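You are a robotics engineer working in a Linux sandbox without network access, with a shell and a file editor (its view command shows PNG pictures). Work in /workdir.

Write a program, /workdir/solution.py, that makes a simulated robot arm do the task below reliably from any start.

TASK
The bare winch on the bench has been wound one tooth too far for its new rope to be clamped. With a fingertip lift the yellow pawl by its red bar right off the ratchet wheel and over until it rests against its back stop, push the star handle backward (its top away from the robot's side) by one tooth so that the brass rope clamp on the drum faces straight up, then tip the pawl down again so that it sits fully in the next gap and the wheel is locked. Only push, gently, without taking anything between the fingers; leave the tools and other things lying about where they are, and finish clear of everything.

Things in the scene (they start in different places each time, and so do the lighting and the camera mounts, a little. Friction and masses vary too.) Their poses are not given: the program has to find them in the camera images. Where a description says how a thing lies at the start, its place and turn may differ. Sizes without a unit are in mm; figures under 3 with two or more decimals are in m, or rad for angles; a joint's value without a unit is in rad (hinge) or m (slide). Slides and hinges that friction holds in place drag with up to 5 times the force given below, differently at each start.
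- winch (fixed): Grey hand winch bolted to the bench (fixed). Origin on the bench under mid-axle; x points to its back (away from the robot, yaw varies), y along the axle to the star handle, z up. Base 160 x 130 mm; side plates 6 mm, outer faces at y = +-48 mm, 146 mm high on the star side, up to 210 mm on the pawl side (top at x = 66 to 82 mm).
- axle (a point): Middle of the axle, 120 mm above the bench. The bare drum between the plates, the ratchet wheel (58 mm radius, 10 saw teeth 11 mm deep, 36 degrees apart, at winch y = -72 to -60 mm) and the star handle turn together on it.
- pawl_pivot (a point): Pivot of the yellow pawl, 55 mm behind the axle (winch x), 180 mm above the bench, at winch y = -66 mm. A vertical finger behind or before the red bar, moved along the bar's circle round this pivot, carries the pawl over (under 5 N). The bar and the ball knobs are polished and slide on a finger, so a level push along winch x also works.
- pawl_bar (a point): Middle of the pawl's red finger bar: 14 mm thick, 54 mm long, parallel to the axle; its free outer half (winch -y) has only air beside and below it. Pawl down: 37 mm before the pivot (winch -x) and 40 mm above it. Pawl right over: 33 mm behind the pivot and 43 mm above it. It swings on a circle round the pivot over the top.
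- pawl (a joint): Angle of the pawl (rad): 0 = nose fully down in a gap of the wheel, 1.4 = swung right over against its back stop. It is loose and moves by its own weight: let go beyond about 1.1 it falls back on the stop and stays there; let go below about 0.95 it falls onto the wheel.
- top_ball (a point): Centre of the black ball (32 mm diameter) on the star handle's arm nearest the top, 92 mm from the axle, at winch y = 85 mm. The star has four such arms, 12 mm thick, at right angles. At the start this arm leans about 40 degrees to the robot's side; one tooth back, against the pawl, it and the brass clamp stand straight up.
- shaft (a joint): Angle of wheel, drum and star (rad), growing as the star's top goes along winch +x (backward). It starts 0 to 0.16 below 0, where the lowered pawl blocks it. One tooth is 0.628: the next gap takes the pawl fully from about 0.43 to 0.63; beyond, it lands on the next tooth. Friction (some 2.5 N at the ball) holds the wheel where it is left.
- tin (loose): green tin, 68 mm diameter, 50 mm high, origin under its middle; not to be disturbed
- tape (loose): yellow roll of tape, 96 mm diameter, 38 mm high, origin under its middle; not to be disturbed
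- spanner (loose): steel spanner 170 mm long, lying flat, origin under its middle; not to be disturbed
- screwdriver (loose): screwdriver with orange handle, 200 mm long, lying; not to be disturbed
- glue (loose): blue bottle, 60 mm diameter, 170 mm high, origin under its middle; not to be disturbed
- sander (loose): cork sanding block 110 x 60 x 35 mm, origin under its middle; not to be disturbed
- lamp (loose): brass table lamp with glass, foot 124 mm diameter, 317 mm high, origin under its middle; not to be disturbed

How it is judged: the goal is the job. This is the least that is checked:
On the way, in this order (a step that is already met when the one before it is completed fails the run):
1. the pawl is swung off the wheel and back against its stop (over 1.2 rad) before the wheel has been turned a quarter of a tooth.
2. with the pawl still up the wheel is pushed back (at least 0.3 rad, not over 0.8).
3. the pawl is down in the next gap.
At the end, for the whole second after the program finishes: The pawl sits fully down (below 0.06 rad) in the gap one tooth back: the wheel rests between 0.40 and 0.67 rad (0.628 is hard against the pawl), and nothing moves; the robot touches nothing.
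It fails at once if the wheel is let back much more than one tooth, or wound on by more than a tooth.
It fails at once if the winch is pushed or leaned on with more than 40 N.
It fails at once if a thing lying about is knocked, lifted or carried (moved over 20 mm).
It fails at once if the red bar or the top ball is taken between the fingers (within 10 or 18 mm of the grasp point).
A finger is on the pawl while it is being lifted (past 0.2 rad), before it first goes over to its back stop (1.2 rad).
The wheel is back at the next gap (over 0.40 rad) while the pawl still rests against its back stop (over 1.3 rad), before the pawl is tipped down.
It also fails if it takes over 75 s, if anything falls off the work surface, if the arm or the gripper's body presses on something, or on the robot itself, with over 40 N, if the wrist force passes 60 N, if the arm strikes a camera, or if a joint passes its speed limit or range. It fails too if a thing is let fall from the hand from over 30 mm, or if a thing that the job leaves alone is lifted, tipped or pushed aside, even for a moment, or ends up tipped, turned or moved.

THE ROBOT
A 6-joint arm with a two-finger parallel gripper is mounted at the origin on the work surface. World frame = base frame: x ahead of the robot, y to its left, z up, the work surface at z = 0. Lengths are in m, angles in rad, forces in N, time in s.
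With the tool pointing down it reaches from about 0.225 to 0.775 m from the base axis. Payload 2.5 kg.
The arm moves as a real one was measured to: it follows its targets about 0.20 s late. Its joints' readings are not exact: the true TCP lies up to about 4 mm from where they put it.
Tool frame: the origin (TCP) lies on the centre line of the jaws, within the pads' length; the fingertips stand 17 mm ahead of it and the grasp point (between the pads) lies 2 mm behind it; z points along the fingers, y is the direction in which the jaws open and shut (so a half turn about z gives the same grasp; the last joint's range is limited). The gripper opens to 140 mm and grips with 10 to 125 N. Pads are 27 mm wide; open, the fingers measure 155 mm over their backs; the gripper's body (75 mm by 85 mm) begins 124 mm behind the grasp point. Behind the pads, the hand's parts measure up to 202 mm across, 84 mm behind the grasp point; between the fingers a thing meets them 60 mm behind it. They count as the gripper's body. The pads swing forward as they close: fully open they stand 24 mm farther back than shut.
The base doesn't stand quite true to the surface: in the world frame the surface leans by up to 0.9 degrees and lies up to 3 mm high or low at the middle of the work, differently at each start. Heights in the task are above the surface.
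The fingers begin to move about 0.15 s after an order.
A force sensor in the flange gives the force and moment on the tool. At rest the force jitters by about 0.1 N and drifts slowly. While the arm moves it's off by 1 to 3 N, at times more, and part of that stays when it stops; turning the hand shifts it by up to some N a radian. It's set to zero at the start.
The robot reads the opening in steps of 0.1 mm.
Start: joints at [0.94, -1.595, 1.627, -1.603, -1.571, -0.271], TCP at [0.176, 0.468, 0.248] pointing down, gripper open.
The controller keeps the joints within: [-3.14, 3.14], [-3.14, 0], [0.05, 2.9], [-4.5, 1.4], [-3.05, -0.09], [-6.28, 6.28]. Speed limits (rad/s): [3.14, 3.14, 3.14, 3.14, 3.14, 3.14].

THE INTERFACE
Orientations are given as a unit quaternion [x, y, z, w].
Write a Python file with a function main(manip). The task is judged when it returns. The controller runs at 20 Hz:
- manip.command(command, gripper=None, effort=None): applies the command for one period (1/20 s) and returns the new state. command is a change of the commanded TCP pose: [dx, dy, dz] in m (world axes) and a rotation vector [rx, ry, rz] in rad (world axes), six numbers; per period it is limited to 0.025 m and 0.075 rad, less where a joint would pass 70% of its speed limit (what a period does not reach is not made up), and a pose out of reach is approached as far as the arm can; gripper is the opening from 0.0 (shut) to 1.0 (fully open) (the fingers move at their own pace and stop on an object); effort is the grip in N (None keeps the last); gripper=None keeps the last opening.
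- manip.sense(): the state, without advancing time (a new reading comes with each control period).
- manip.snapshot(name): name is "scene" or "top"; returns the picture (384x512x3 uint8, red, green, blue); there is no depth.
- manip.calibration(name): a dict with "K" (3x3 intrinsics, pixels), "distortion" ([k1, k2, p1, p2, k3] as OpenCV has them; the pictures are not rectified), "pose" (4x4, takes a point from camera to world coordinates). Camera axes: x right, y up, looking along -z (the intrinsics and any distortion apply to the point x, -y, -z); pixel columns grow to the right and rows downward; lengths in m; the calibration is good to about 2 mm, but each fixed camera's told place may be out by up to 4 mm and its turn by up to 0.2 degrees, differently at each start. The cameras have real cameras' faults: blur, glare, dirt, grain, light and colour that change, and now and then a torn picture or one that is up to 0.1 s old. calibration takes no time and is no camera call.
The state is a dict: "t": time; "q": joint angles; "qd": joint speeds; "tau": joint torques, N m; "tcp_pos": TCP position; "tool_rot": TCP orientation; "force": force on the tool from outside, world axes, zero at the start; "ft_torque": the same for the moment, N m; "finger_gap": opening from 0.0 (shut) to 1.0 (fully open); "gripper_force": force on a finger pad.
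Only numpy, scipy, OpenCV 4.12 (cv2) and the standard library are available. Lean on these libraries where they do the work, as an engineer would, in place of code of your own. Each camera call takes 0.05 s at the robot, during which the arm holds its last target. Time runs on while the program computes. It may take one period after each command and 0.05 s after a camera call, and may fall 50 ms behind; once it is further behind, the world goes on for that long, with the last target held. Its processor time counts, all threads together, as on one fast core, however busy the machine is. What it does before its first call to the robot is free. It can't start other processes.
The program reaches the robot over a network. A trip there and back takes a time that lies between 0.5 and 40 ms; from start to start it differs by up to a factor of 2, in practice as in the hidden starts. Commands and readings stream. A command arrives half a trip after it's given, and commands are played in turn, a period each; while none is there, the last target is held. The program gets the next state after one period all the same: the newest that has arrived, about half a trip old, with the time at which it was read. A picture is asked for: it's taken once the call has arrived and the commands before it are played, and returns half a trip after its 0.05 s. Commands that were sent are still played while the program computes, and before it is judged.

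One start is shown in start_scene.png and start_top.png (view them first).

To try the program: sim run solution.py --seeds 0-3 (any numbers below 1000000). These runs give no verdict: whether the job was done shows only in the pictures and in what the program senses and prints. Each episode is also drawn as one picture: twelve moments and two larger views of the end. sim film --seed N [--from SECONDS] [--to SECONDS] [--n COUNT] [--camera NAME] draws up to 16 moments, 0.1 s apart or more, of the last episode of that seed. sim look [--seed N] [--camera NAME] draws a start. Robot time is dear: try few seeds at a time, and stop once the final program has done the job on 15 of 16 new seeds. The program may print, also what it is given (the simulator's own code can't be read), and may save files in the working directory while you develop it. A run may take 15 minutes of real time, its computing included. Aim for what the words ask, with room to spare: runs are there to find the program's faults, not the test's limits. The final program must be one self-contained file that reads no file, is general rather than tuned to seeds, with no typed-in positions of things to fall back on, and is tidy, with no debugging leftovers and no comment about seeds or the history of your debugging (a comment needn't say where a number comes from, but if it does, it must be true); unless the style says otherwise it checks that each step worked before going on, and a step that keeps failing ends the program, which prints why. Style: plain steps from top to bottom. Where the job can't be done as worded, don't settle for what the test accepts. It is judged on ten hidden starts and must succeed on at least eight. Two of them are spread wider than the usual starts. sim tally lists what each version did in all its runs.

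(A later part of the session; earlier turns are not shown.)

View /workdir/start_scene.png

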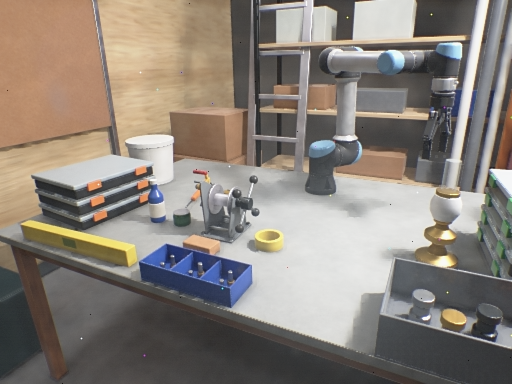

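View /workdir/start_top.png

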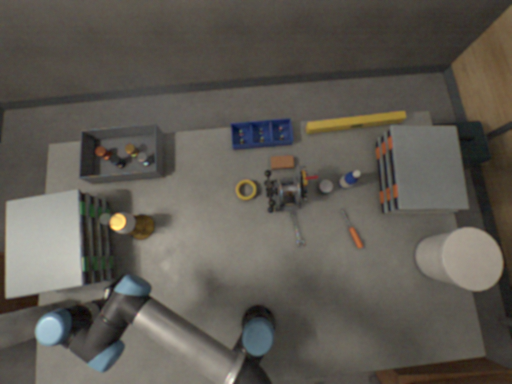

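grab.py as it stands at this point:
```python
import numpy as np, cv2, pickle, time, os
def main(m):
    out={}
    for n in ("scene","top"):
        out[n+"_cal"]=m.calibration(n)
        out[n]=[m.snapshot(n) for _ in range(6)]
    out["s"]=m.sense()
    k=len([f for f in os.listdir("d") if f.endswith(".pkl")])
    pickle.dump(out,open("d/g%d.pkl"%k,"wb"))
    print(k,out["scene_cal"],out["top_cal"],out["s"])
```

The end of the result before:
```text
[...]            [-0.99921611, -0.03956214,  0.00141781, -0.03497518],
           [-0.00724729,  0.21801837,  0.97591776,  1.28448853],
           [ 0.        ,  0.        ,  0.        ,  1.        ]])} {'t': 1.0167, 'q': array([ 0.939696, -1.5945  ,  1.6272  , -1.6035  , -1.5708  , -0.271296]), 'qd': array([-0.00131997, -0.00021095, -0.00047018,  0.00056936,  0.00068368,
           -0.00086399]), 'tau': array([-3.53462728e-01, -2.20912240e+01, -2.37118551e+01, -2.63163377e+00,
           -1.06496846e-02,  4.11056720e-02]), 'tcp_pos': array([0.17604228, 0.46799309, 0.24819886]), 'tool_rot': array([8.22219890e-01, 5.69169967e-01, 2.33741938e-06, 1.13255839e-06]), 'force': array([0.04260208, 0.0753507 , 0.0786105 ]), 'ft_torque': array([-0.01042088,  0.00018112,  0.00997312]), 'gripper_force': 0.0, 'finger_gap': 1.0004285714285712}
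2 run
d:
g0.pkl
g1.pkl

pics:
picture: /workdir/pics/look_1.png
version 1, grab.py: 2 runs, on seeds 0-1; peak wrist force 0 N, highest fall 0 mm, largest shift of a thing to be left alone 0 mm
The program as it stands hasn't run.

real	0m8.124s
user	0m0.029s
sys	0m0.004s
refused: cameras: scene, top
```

```bash
cd /workdir; sim run grab.py --seeds 2-13 | grep -c ran; cat > view.py <<'E'
import numpy as np, cv2, pickle,sys
rows=[]
for k in range(14):
    g=pickle.load(open(f"d/g{k}.pkl","rb"))
    rows.append(np.vstack([np.median(g["scene"],0),np.median(g["top"],0)]).astype(np.uint8))
for j in range(0,14,4):
    cv2.imwrite(f"d/all{j}.png",np.hstack(rows[j:j+4])[...,::-1])
E
python3 view.py
```

View /workdir/pics/look_1.png

View /workdir/d/all0.png

View /workdir/d/all4.png

View /workdir/d/all8.png

```text
12
```

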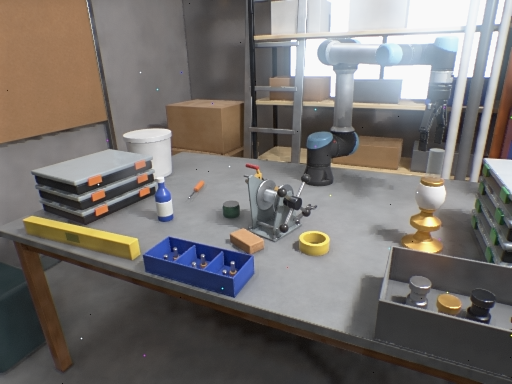

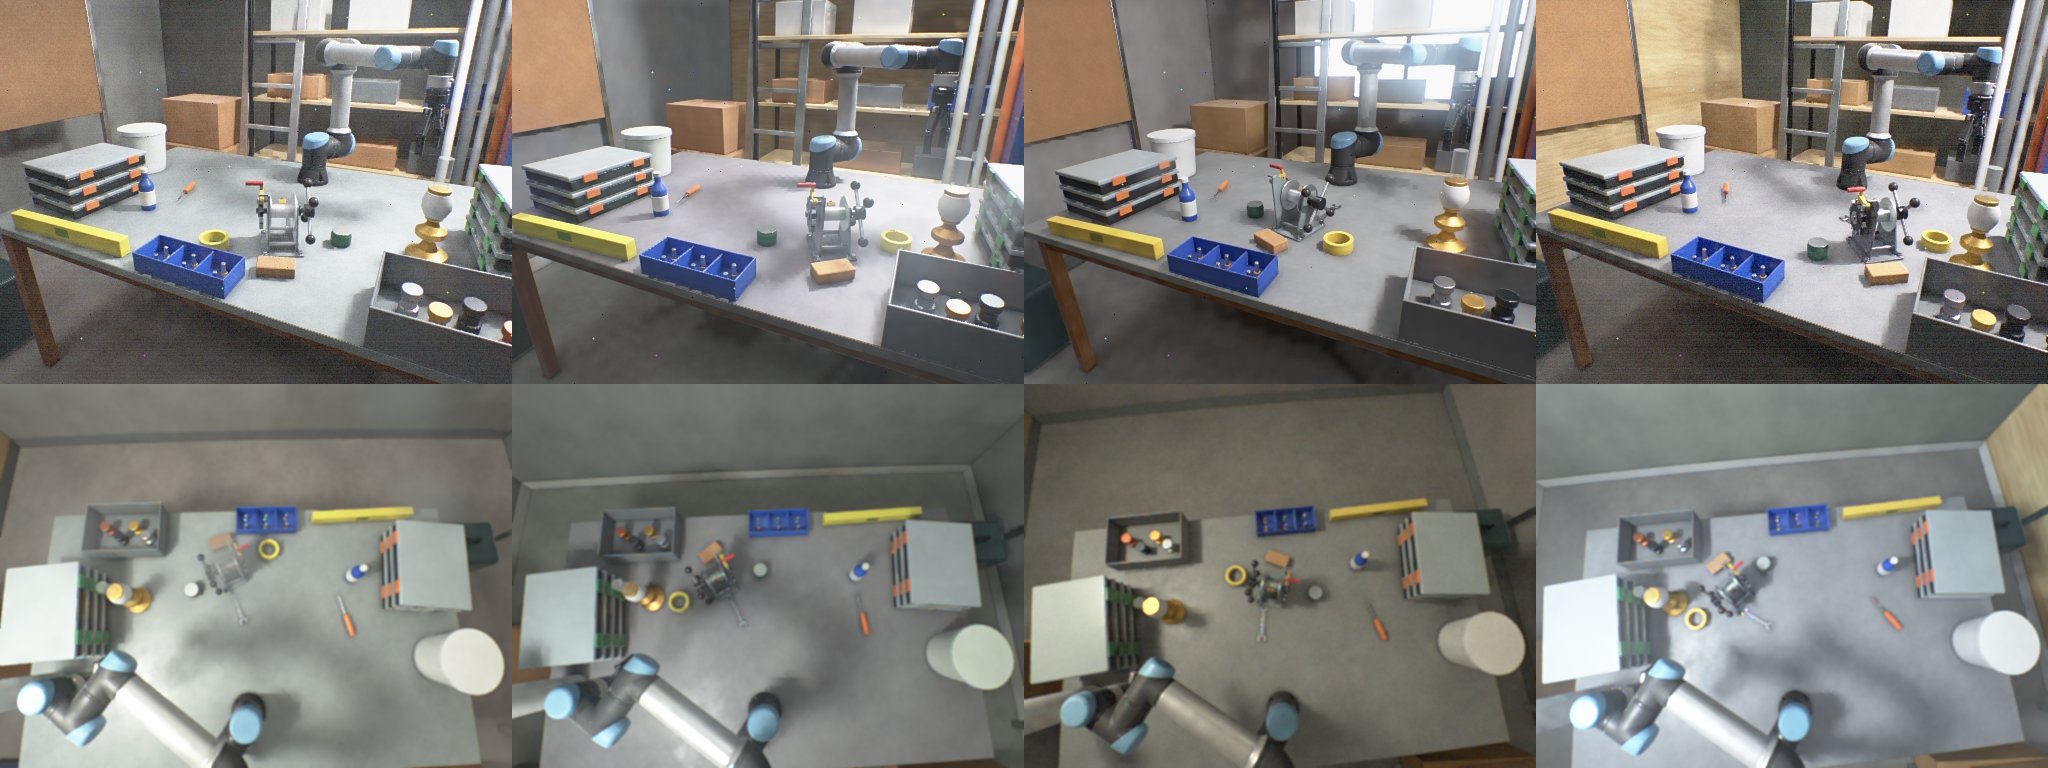

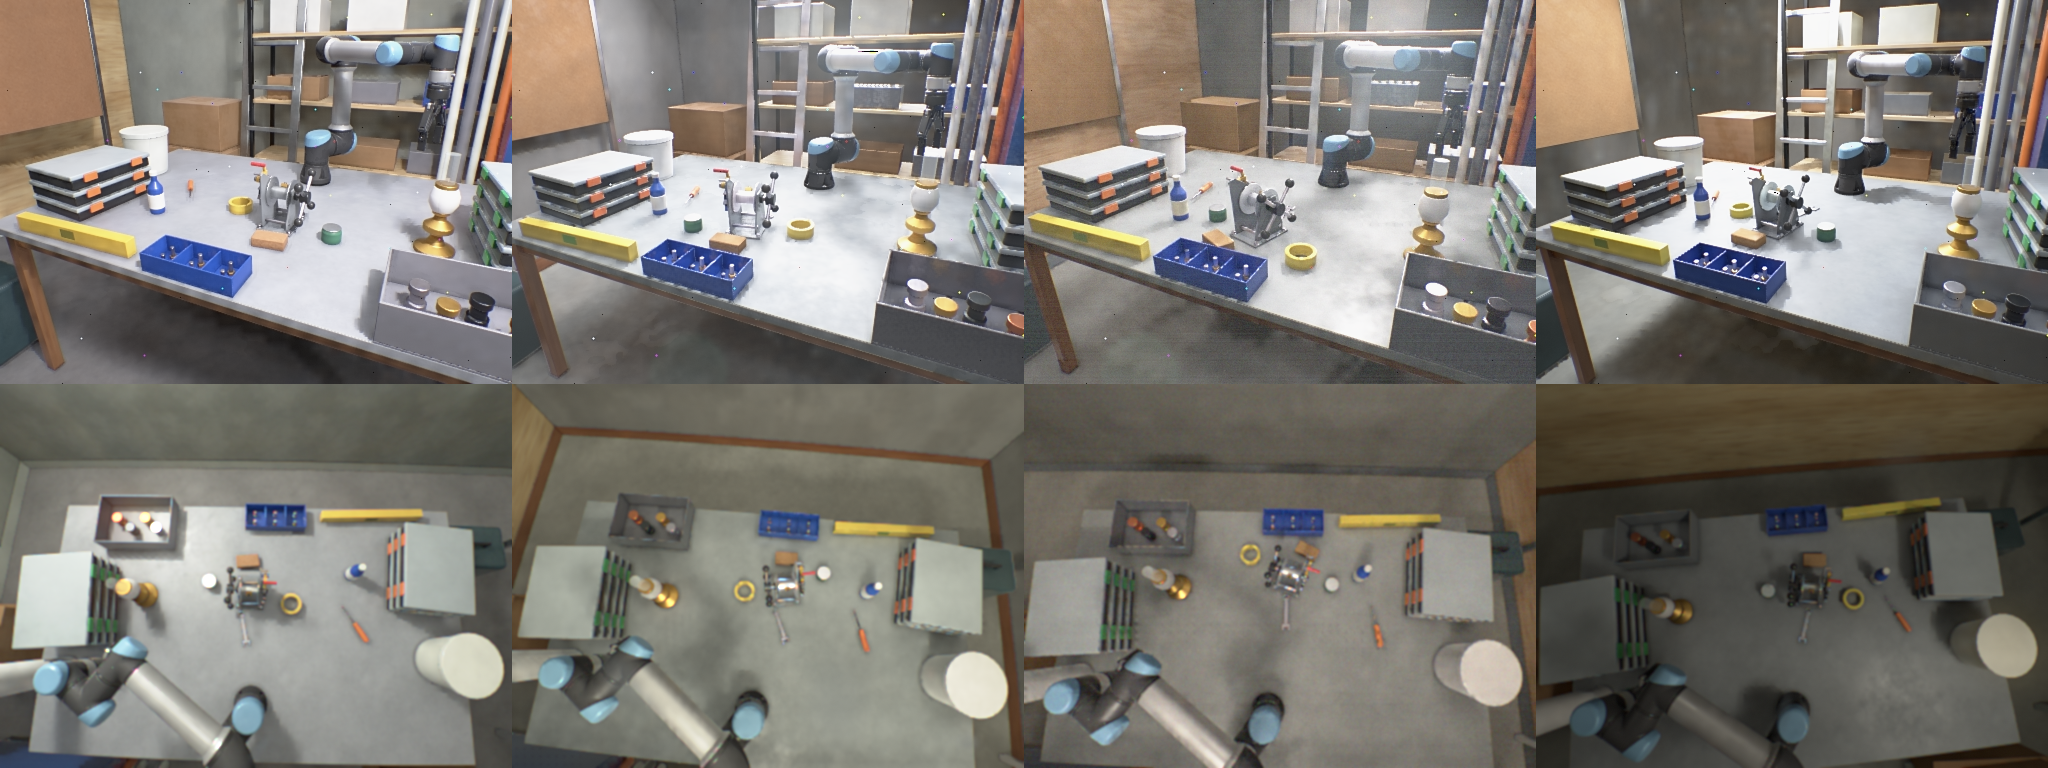

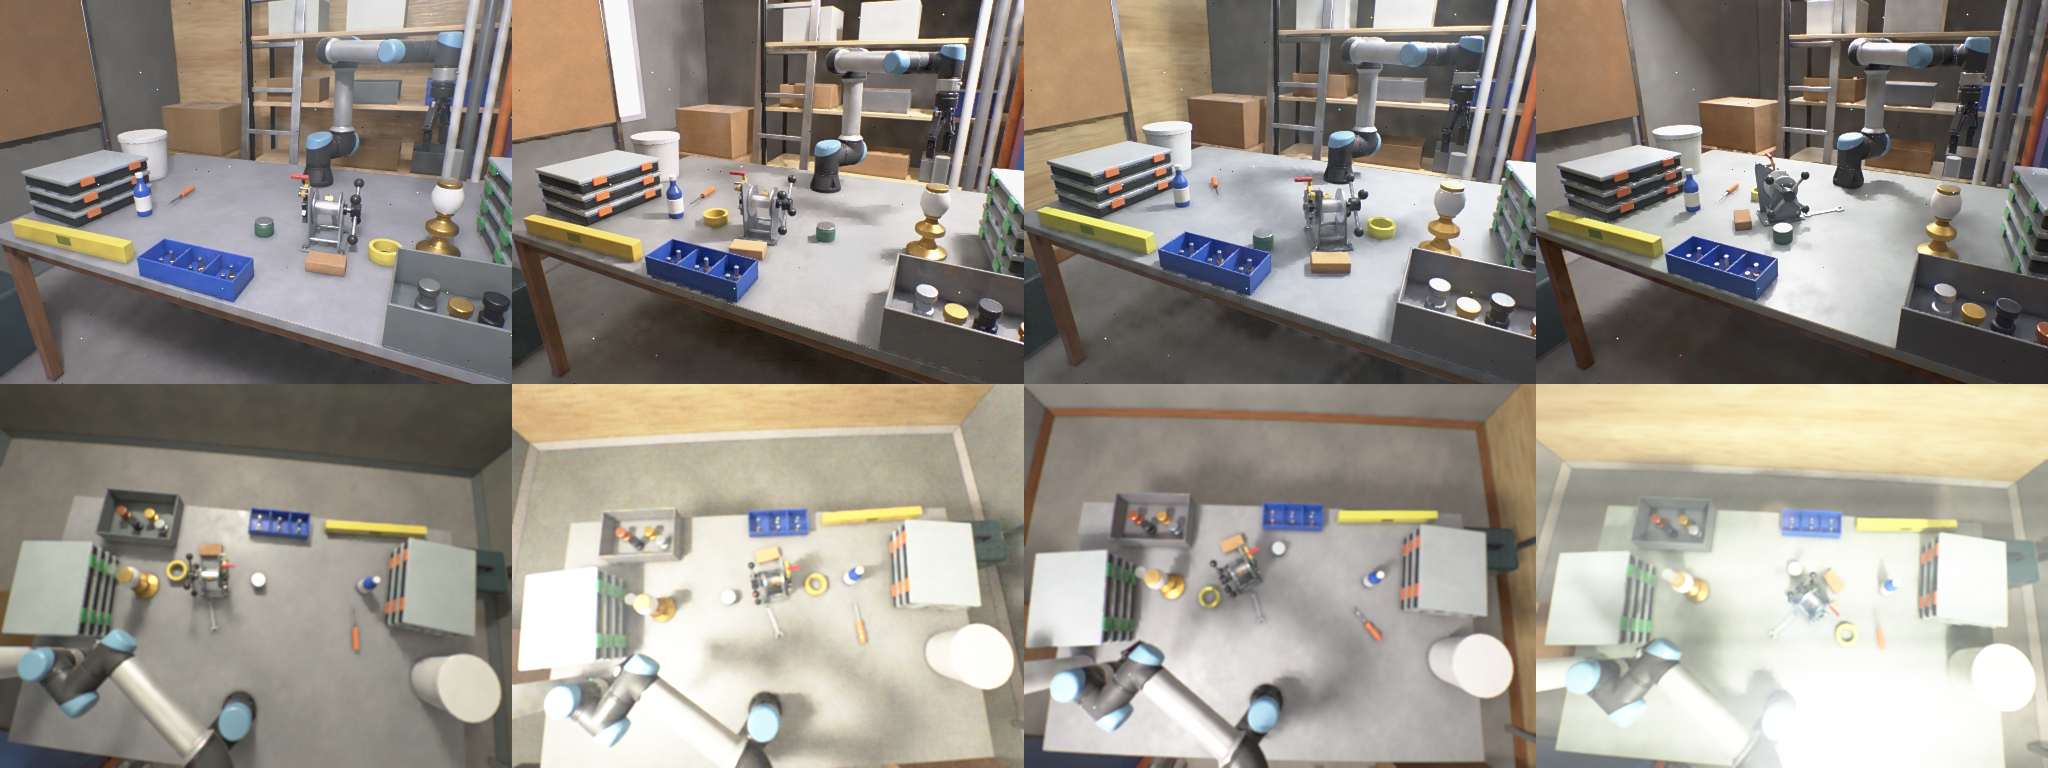

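```bash
cd /workdir; cat > view.py <<'E'
import numpy as np, cv2, pickle,sys
cs=[(280,220),(325,220),(278,205),(345,222),(283,202),(235,207),(235,208),(245,205),(330,215),(258,210),(310,215),(248,195)]
ct=[(228,185),(205,195),(247,202),(195,205),(248,203),(272,198),(265,190),(272,203),(210,190),(258,195),(215,185),(275,215)]
T=[]
for k in range(12):
    g=pickle.load(open(f"d/g{k}.pkl","rb"))
    s=np.median(g["scene"],0).astype(np.uint8);t=np.median(g["top"],0).astype(np.uint8)
    x,y=cs[k];a=cv2.resize(s[y-50:y+50,x-50:x+50],(500,500),interpolation=cv2.INTER_CUBIC)
    x,y=ct[k];b=cv2.resize(t[y-40:y+40,x-40:x+40],(500,500),interpolation=cv2.INTER_CUBIC)
    T.append(np.vstack([a,b]))
for j in range(0,12,4):
    cv2.imwrite(f"d/z{j}.png",np.hstack(T[j:j+4])[...,::-1])
E
python3 view.py
```

View /workdir/d/z0.png

View /workdir/d/z4.png

View /workdir/d/z8.png

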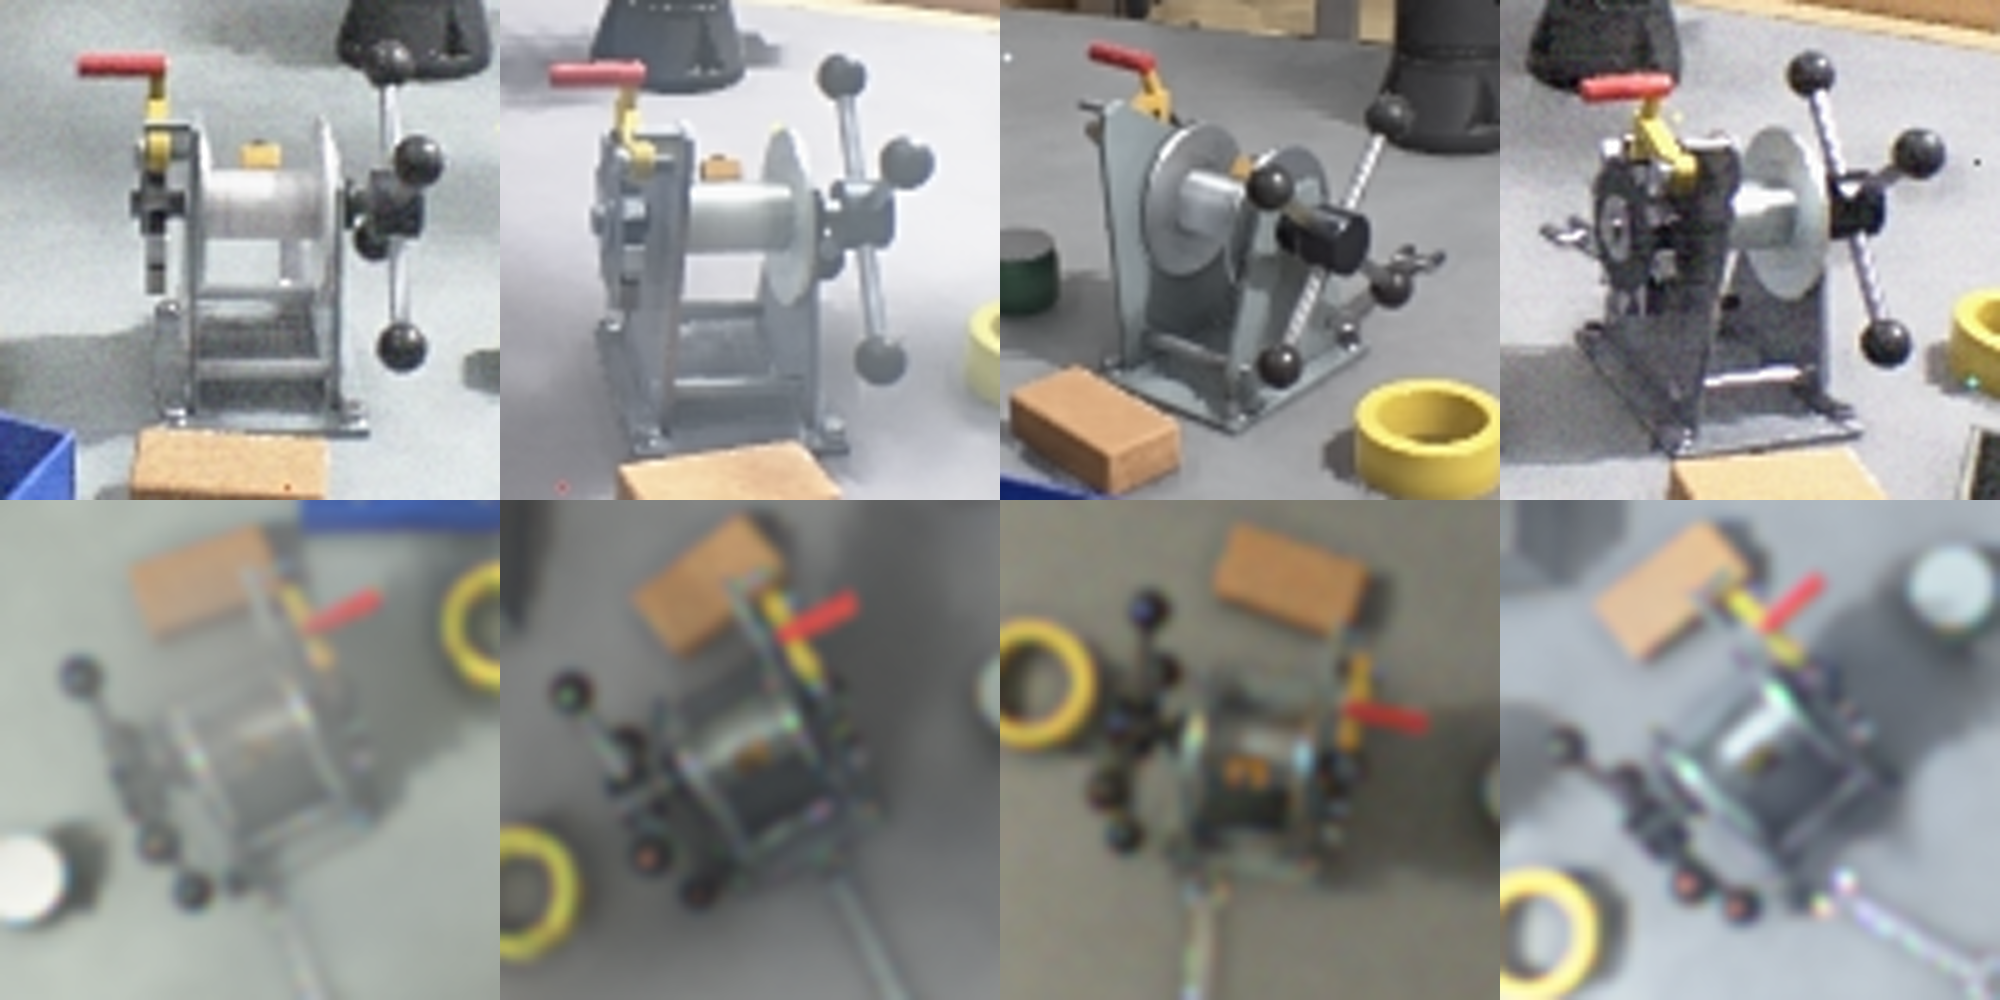

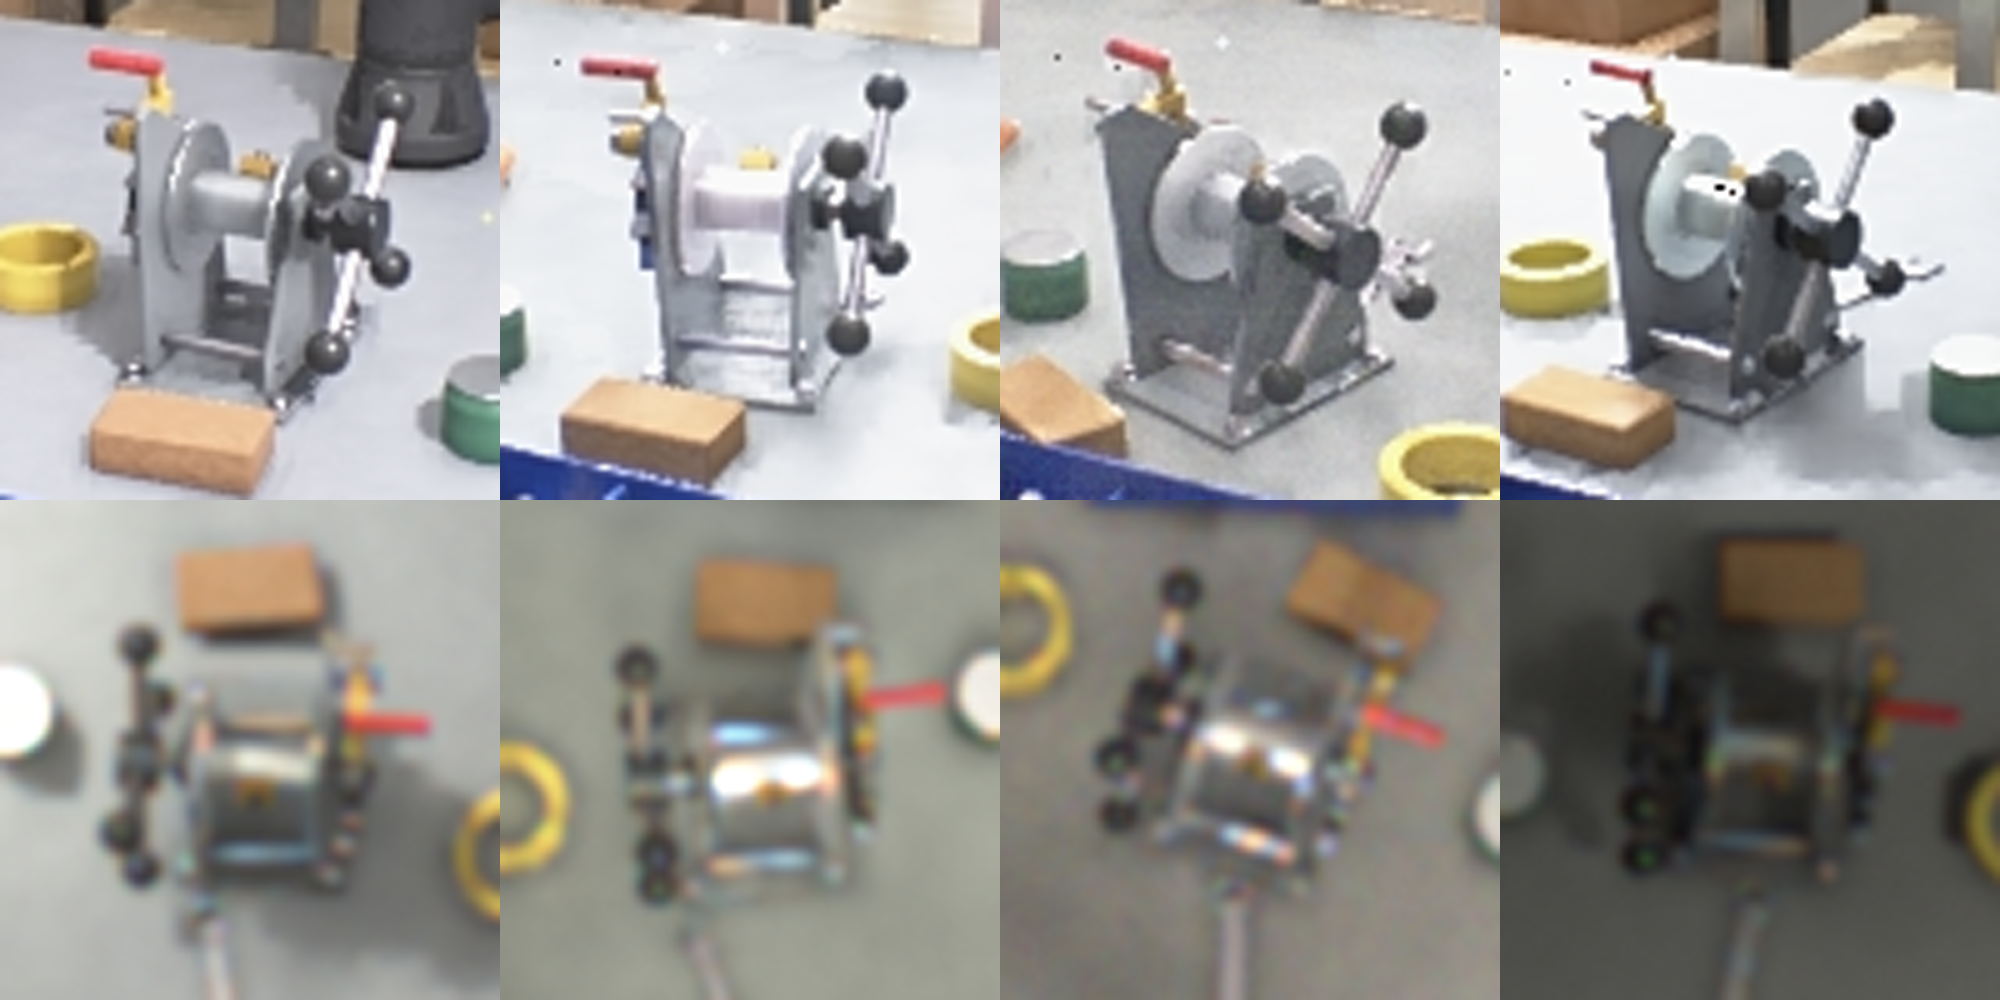

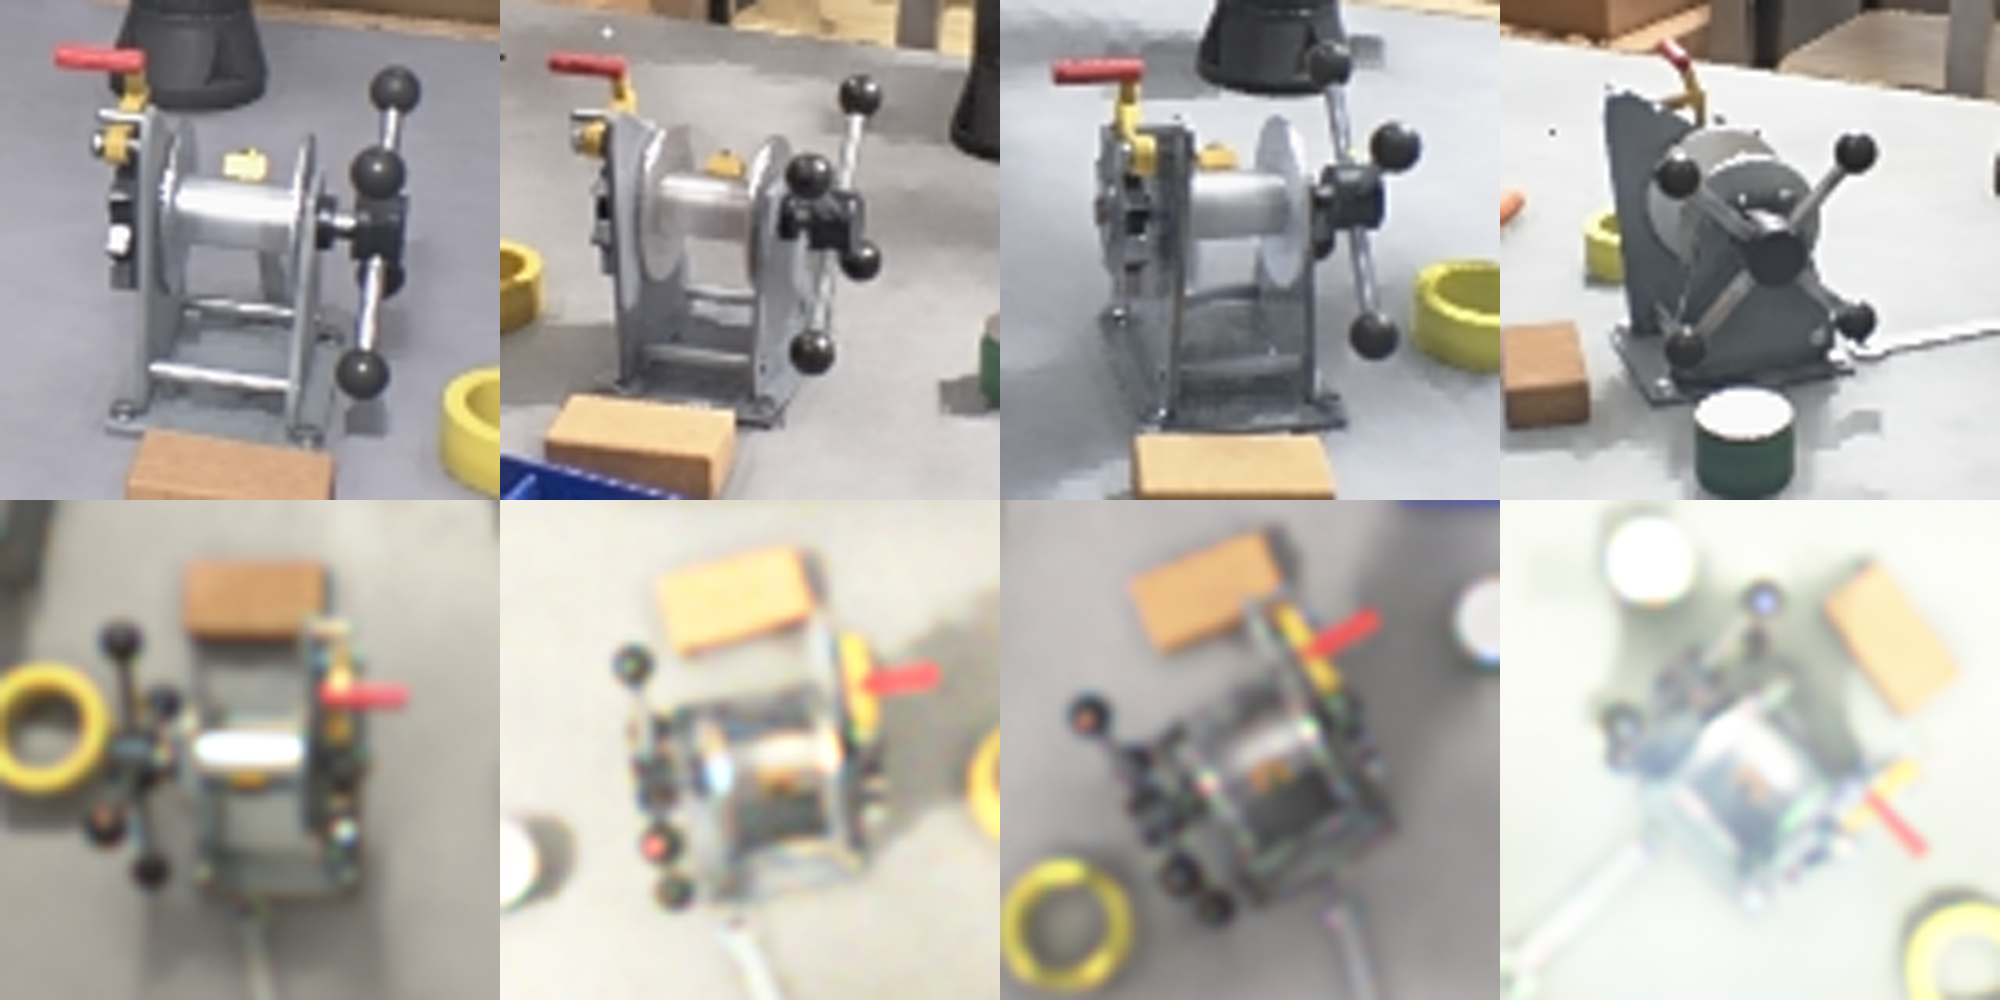

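```bash
cd /workdir; cat > vis.py <<'E'
import cv2
import numpy as np
from scipy import ndimage, optimize
from scipy.spatial.transform import Rotation

AXLE_Z = 0.120
PIVOT_X, PIVOT_Z = 0.055, 0.180
BAR_Y, BAR_LENGTH, BAR_RADIUS = -0.087, 0.054, 0.007
BAR_SWING = np.hypot(0.037, 0.040)
BAR_LEAN = np.arctan2(-0.037, 0.040)
STAR_Y, STAR_ARM, BALL_RADIUS = 0.085, 0.092, 0.016
TOOTH = 0.628

def bar_centre(pawl):
    a = BAR_LEAN + pawl
    return np.array([PIVOT_X + BAR_SWING * np.sin(a), BAR_Y, PIVOT_Z + BAR_SWING * np.cos(a)])

def ball_centres(shaft):
    a = np.asarray(shaft)[..., None] - TOOTH + np.arange(4) * np.pi / 2
    return np.stack([STAR_ARM * np.sin(a), np.full_like(a, STAR_Y), AXLE_Z + STAR_ARM * np.cos(a)], -1)

def turned(yaw, points):
    c, s = np.cos(yaw), np.sin(yaw)
    return np.asarray(points) @ np.array([[c, s, 0], [-s, c, 0], [0, 0, 1]])

class Camera:
    def __init__(self, cal):
        self.K, self.dist = np.array(cal["K"], float), np.array(cal["distortion"], float)
        pose = np.array(cal["pose"], float)
        self.place, self.axes = pose[:3, 3], pose[:3, :3] * [1, -1, -1]
    def project(self, points):
        local = (points - self.place) @ self.axes
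        px, _ = cv2.projectPoints(local.reshape(-1, 3), np.zeros(3), np.zeros(3), self.K, self.dist)
        return px.reshape(*local.shape[:-1], 2)
    def scale(self, points):
        return self.K[0, 0] / ((points - self.place) @ self.axes[:, 2])

def sample(image, px):
    return ndimage.map_coordinates(image, [px[..., 1], px[..., 0]], order=1, mode="nearest")

def redness(pic):
    r, g, b = cv2.split(pic)
    return np.maximum(r - g - 1.5*np.maximum(g - b, 0) - np.maximum(b - g, 0)*0.5, 0)

def greyness(pic):
    return np.log(cv2.GaussianBlur(pic.mean(2), (0, 0), 0.6) + 10)

def red_centroid(red, near, reach=14):
    v, u = np.indices(red.shape)
    d = np.hypot(u - near[0], v - near[1])
    smooth = cv2.GaussianBlur(red, (0, 0), 0.7)
    peak = np.unravel_index(np.argmax(smooth * (d < 6)), red.shape)
    labels, _ = ndimage.label((smooth > 0.4 * smooth[peak]) & (d < 20))
    w = np.clip(smooth / smooth[peak] - 0.4, 0, 0.25) * (labels == labels[peak])
    return np.array(ndimage.center_of_mass(w)[::-1])

RIM = np.array([[np.cos(a), np.sin(a)] for a in np.arange(24) * np.pi / 12])
def ball_score(cam, grey, centres, shift, edge=1.0):
    px = (cam.project(centres) + shift)[..., None, :]
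    r = (cam.scale(centres) * BALL_RADIUS)[..., None, None]
    step = sample(grey, px + (r + edge) * RIM) - sample(grey, px + (r - edge) * RIM)
    return np.tanh(step / 0.4).mean(-1)

def locate(cams, pics, dbg=None):
    reds = [redness(p) for p in pics]
    greys = [greyness(p) for p in pics]
    bar = bar_centre(0)
    gx, gy = np.meshgrid(np.arange(0.25, 0.85, 0.005), np.arange(-0.5, 0.5, 0.005))
    grid = np.stack([gx, gy, np.full_like(gx, bar[2])], -1).reshape(-1, 3)
    vote = np.prod([sample(cv2.GaussianBlur(r, (0, 0), 2.5), c.project(grid)) for c, r in zip(cams, reds)], 0)
    guess = grid[np.argmax(vote)]
    seen = [red_centroid(r, c.project(guess)) for c, r in zip(cams, reds)]
    def miss(p):
        return np.concatenate([(c.project(p) - s) / c.scale(p) for c, s in zip(cams, seen)] + [[p[2] - bar[2]]])
    fit = optimize.least_squares(miss, guess, x_scale=0.001)
    at = fit.x
    shifts = [s - c.project(at) for c, s in zip(cams, seen)]
    yaws, shafts = np.radians(np.arange(-80, 81, 1.5)), np.arange(-0.2, 0.05, 0.04)
    balls = at + np.array([turned(y, ball_centres(shafts) - bar) for y in yaws])
    sc = sum(ball_score(c, g, balls, s, 1.5).mean(-1) for c, g, s in zip(cams, greys, shifts))
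    i, j = np.unravel_index(np.argmax(sc), sc.shape)
    def parts(p):
        b = at + turned(p[0], ball_centres(p[1]) - bar)
        return [ball_score(c, g, b, s + p[2+2*k:4+2*k]) for k, (c, g, s) in enumerate(zip(cams, greys, shifts))]
    def cost(p):
        return -np.sum(parts(p)) + 0.03 * np.sum(p[2:] ** 2)
    p0 = np.array([yaws[i], shafts[j], 0, 0, 0, 0])
    res = optimize.minimize(cost, p0, method="Nelder-Mead", options=dict(initial_simplex=np.vstack([p0, p0 + np.diag([.03, .03, .7, .7, .7, .7])]), xatol=0.01, fatol=1e-3))
    far = np.abs(yaws - yaws[i]) > 0.2
    v2 = vote[np.linalg.norm(grid-guess,axis=1)>0.06].max()
    return dict(at=at, p=res.x, shifts=shifts, miss=fit.fun, parts=np.array(parts(res.x)), sc=(sc.max(), sc[far].max()), vote=(vote.max(),v2), p0=p0)
E
cat > tv.py <<'E'
import pickle,time,sys
from vis import *
np.set_printoptions(precision=2,suppress=True,linewidth=200)
T=[]
for k in range(14):
    g=pickle.load(open(f"d/g{k}.pkl","rb"))
    cams=[Camera(g[n+"_cal"]) for n in("scene","top")]
    pics=[np.median(g[n][:5],0).astype(np.float32) for n in("scene","top")]
    t=time.time();r=locate(cams,pics);t=time.time()-t
    p=r["p"];o=r["at"]-turned(p[0],bar_centre(0))
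    print(k,"%.2fs"%t,o*1000,"yaw %.1f sh %.3f"%(np.degrees(p[0]),p[1]),p[2:],"miss",r["miss"]*1000,np.array(r["sc"]),np.array(r["vote"]).round(),r["parts"].ravel())
    col=[]
    for i,(c,im) in enumerate(zip(cams,pics)):
        c0=c.project(o+[0,0,.13]).round().astype(int);h=(50,40)[i];z=250/h
        a=cv2.resize(im[c0[1]-h:c0[1]+h,c0[0]-h:c0[0]+h].astype(np.uint8),(500,500),interpolation=cv2.INTER_CUBIC)
        f=lambda px:tuple(((px-c0+h+.5)*z-.5).round().astype(int).tolist())
        for b in o+turned(p[0],ball_centres(p[1])):
            cv2.circle(a,f(c.project(b)+r["shifts"][i]+p[2+2*i:4+2*i]),int(c.scale(b)*.016*z),(0,255,0),1)
        e=[f(c.project(o+turned(p[0],bar_centre(0)+[0,s*.027,0]))+r["shifts"][i]) for s in(-1,1)]
        cv2.line(a,e[0],e[1],(0,255,255),1)
        col.append(a)
    T.append(np.vstack(col))
for j in range(0,14,4): cv2.imwrite(f"d/z{j}.png",np.hstack(T[j:j+4])[...,::-1])
E
python3 tv.py
```

View /workdir/d/z0.png

View /workdir/d/z8.png

```text
0 0.18s [622.03  75.93   5.5 ] yaw 25.0 sh -0.095 [ 0.33 -0.21 -1.19  0.65] miss [-3.75  4.78 -2.53  3.34  5.5 ] [1.02 0.3 ] [839.  10.] [0.07 0.75 0.88 0.55 0.43 0.54 0.2  0.57]
1 0.18s [587.38 199.13  -1.94] yaw 26.7 sh -0.111 [-0.54 -0.01 -0.35  0.54] miss [ 1.56 -1.83  1.2  -1.08 -1.94] [1.17 0.28] [2120.    6.] [0.73 0.66 0.54 0.31 0.36 0.62 0.39 0.46]
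2 0.16s [537.83  -3.21  -1.52] yaw -16.5 sh -0.085 [-0.3  -0.44 -0.78 -0.27] miss [-4.3  -2.06 -3.95  1.77 -1.52] [1.29 0.34] [1370.    3.] [0.12 0.75 0.77 0.75 0.62 0.68 0.52 0.55]
3 0.15s [543.95 228.39   1.99] yaw 39.7 sh -0.142 [ 0.4  -0.25 -0.63  0.19] miss [0.05 1.87 0.45 0.57 1.99] [1.34 0.34] [2886.    7.] [0.83 0.86 0.88 0.18 0.57 0.46 0.45 0.58]
4 0.15s [492.82  12.96  -1.67] yaw -2.5 sh -0.086 [-0.05  0.18 -0.15 -0.  ] miss [-1.3  -1.8  -1.4   0.01 -1.67] [1.3  0.45] [2609.   15.] [0.11 0.6  0.76 0.7  0.67 0.72 0.58 0.53]
5 0.14s [ 546.69 -109.41    2.28] yaw 11.2 sh -0.126 [ 0.02  0.35 -0.62  0.16] miss [-1.2   2.01 -0.91  1.16  2.28] [1.3  0.51] [1387.    1.] [0.81 0.84 0.73 0.71 0.53 0.6  0.07 0.55]
6 0.16s [601.24 -91.79   0.55] yaw -18.1 sh -0.045 [0.13 0.43 0.15 0.45] miss [ 0.85  0.71  0.83 -0.26  0.55] [1.34 0.39] [2171.   12.] [0.83 0.65 0.45 0.74 0.55 0.68 0.26 0.61]
7 0.16s [ 517.74 -130.19   -1.59] yaw -11.2 sh -0.026 [ 0.14  0.22 -0.17  0.23] miss [-2.46 -2.11 -2.25  1.04 -1.59] [1.1  0.57] [711.   6.] [ 0.92  0.72  0.54  0.87  0.3   0.51 -0.17  0.48]
8 0.08s [551.9  181.53   2.62] yaw 5.4 sh -0.112 [ 0.52 -0.46  0.02 -0.09] miss [-0.68  2.5  -0.45  0.95  2.62] [1.41 0.31] [3191.   13.] [0.78 0.8  0.78 0.37 0.45 0.76 0.51 0.73]
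9 0.12s [563.   -59.89   0.23] yaw 7.6 sh -0.048 [-0.37 -0.08 -0.69  0.24] miss [-3.9  -0.56 -3.37  2.12  0.23] [1.29 0.41] [2822.   13.] [0.69 0.75 0.81 0.61 0.56 0.67 0.2  0.59]
10 0.10s [582.1  130.88   0.63] yaw 32.4 sh -0.128 [-0.3   0.69 -1.06  0.49] miss [-4.76  0.41 -4.41  1.78  0.63] [1.2  0.42] [3245.   74.] [0.41 0.88 0.75 0.25 0.57 0.71 0.45 0.51]
11 0.09s [ 463.4  -126.18   -2.39] yaw -44.7 sh -0.143 [ 0.12  0.21 -0.18  0.11] miss [ 0.92 -2.28  0.61 -1.01 -2.39] [1.07 0.44] [498.   0.] [0.94 0.78 0.35 0.84 0.31 0.29 0.22 0.21]
12 0.10s [559.35  85.79  -1.51] yaw -21.9 sh -0.128 [ 0.07  0.55 -0.39 -0.19] miss [-1.11 -1.6  -1.25  0.06 -1.51] [1.06 0.31] [1212.   15.] [0.31 0.41 0.18 0.77 0.36 0.72 0.55 0.57]
13 0.10s [561.89 104.11   0.84] yaw 2.1 sh -0.111 [-0.35 -0.1  -0.62  0.19] miss [-3.07  0.7  -2.75  1.39  0.84] [1.38 0.26] [1596.   18.] [0.34 0.87 0.87 0.63 0.58 0.66 0.51 0.57]
```

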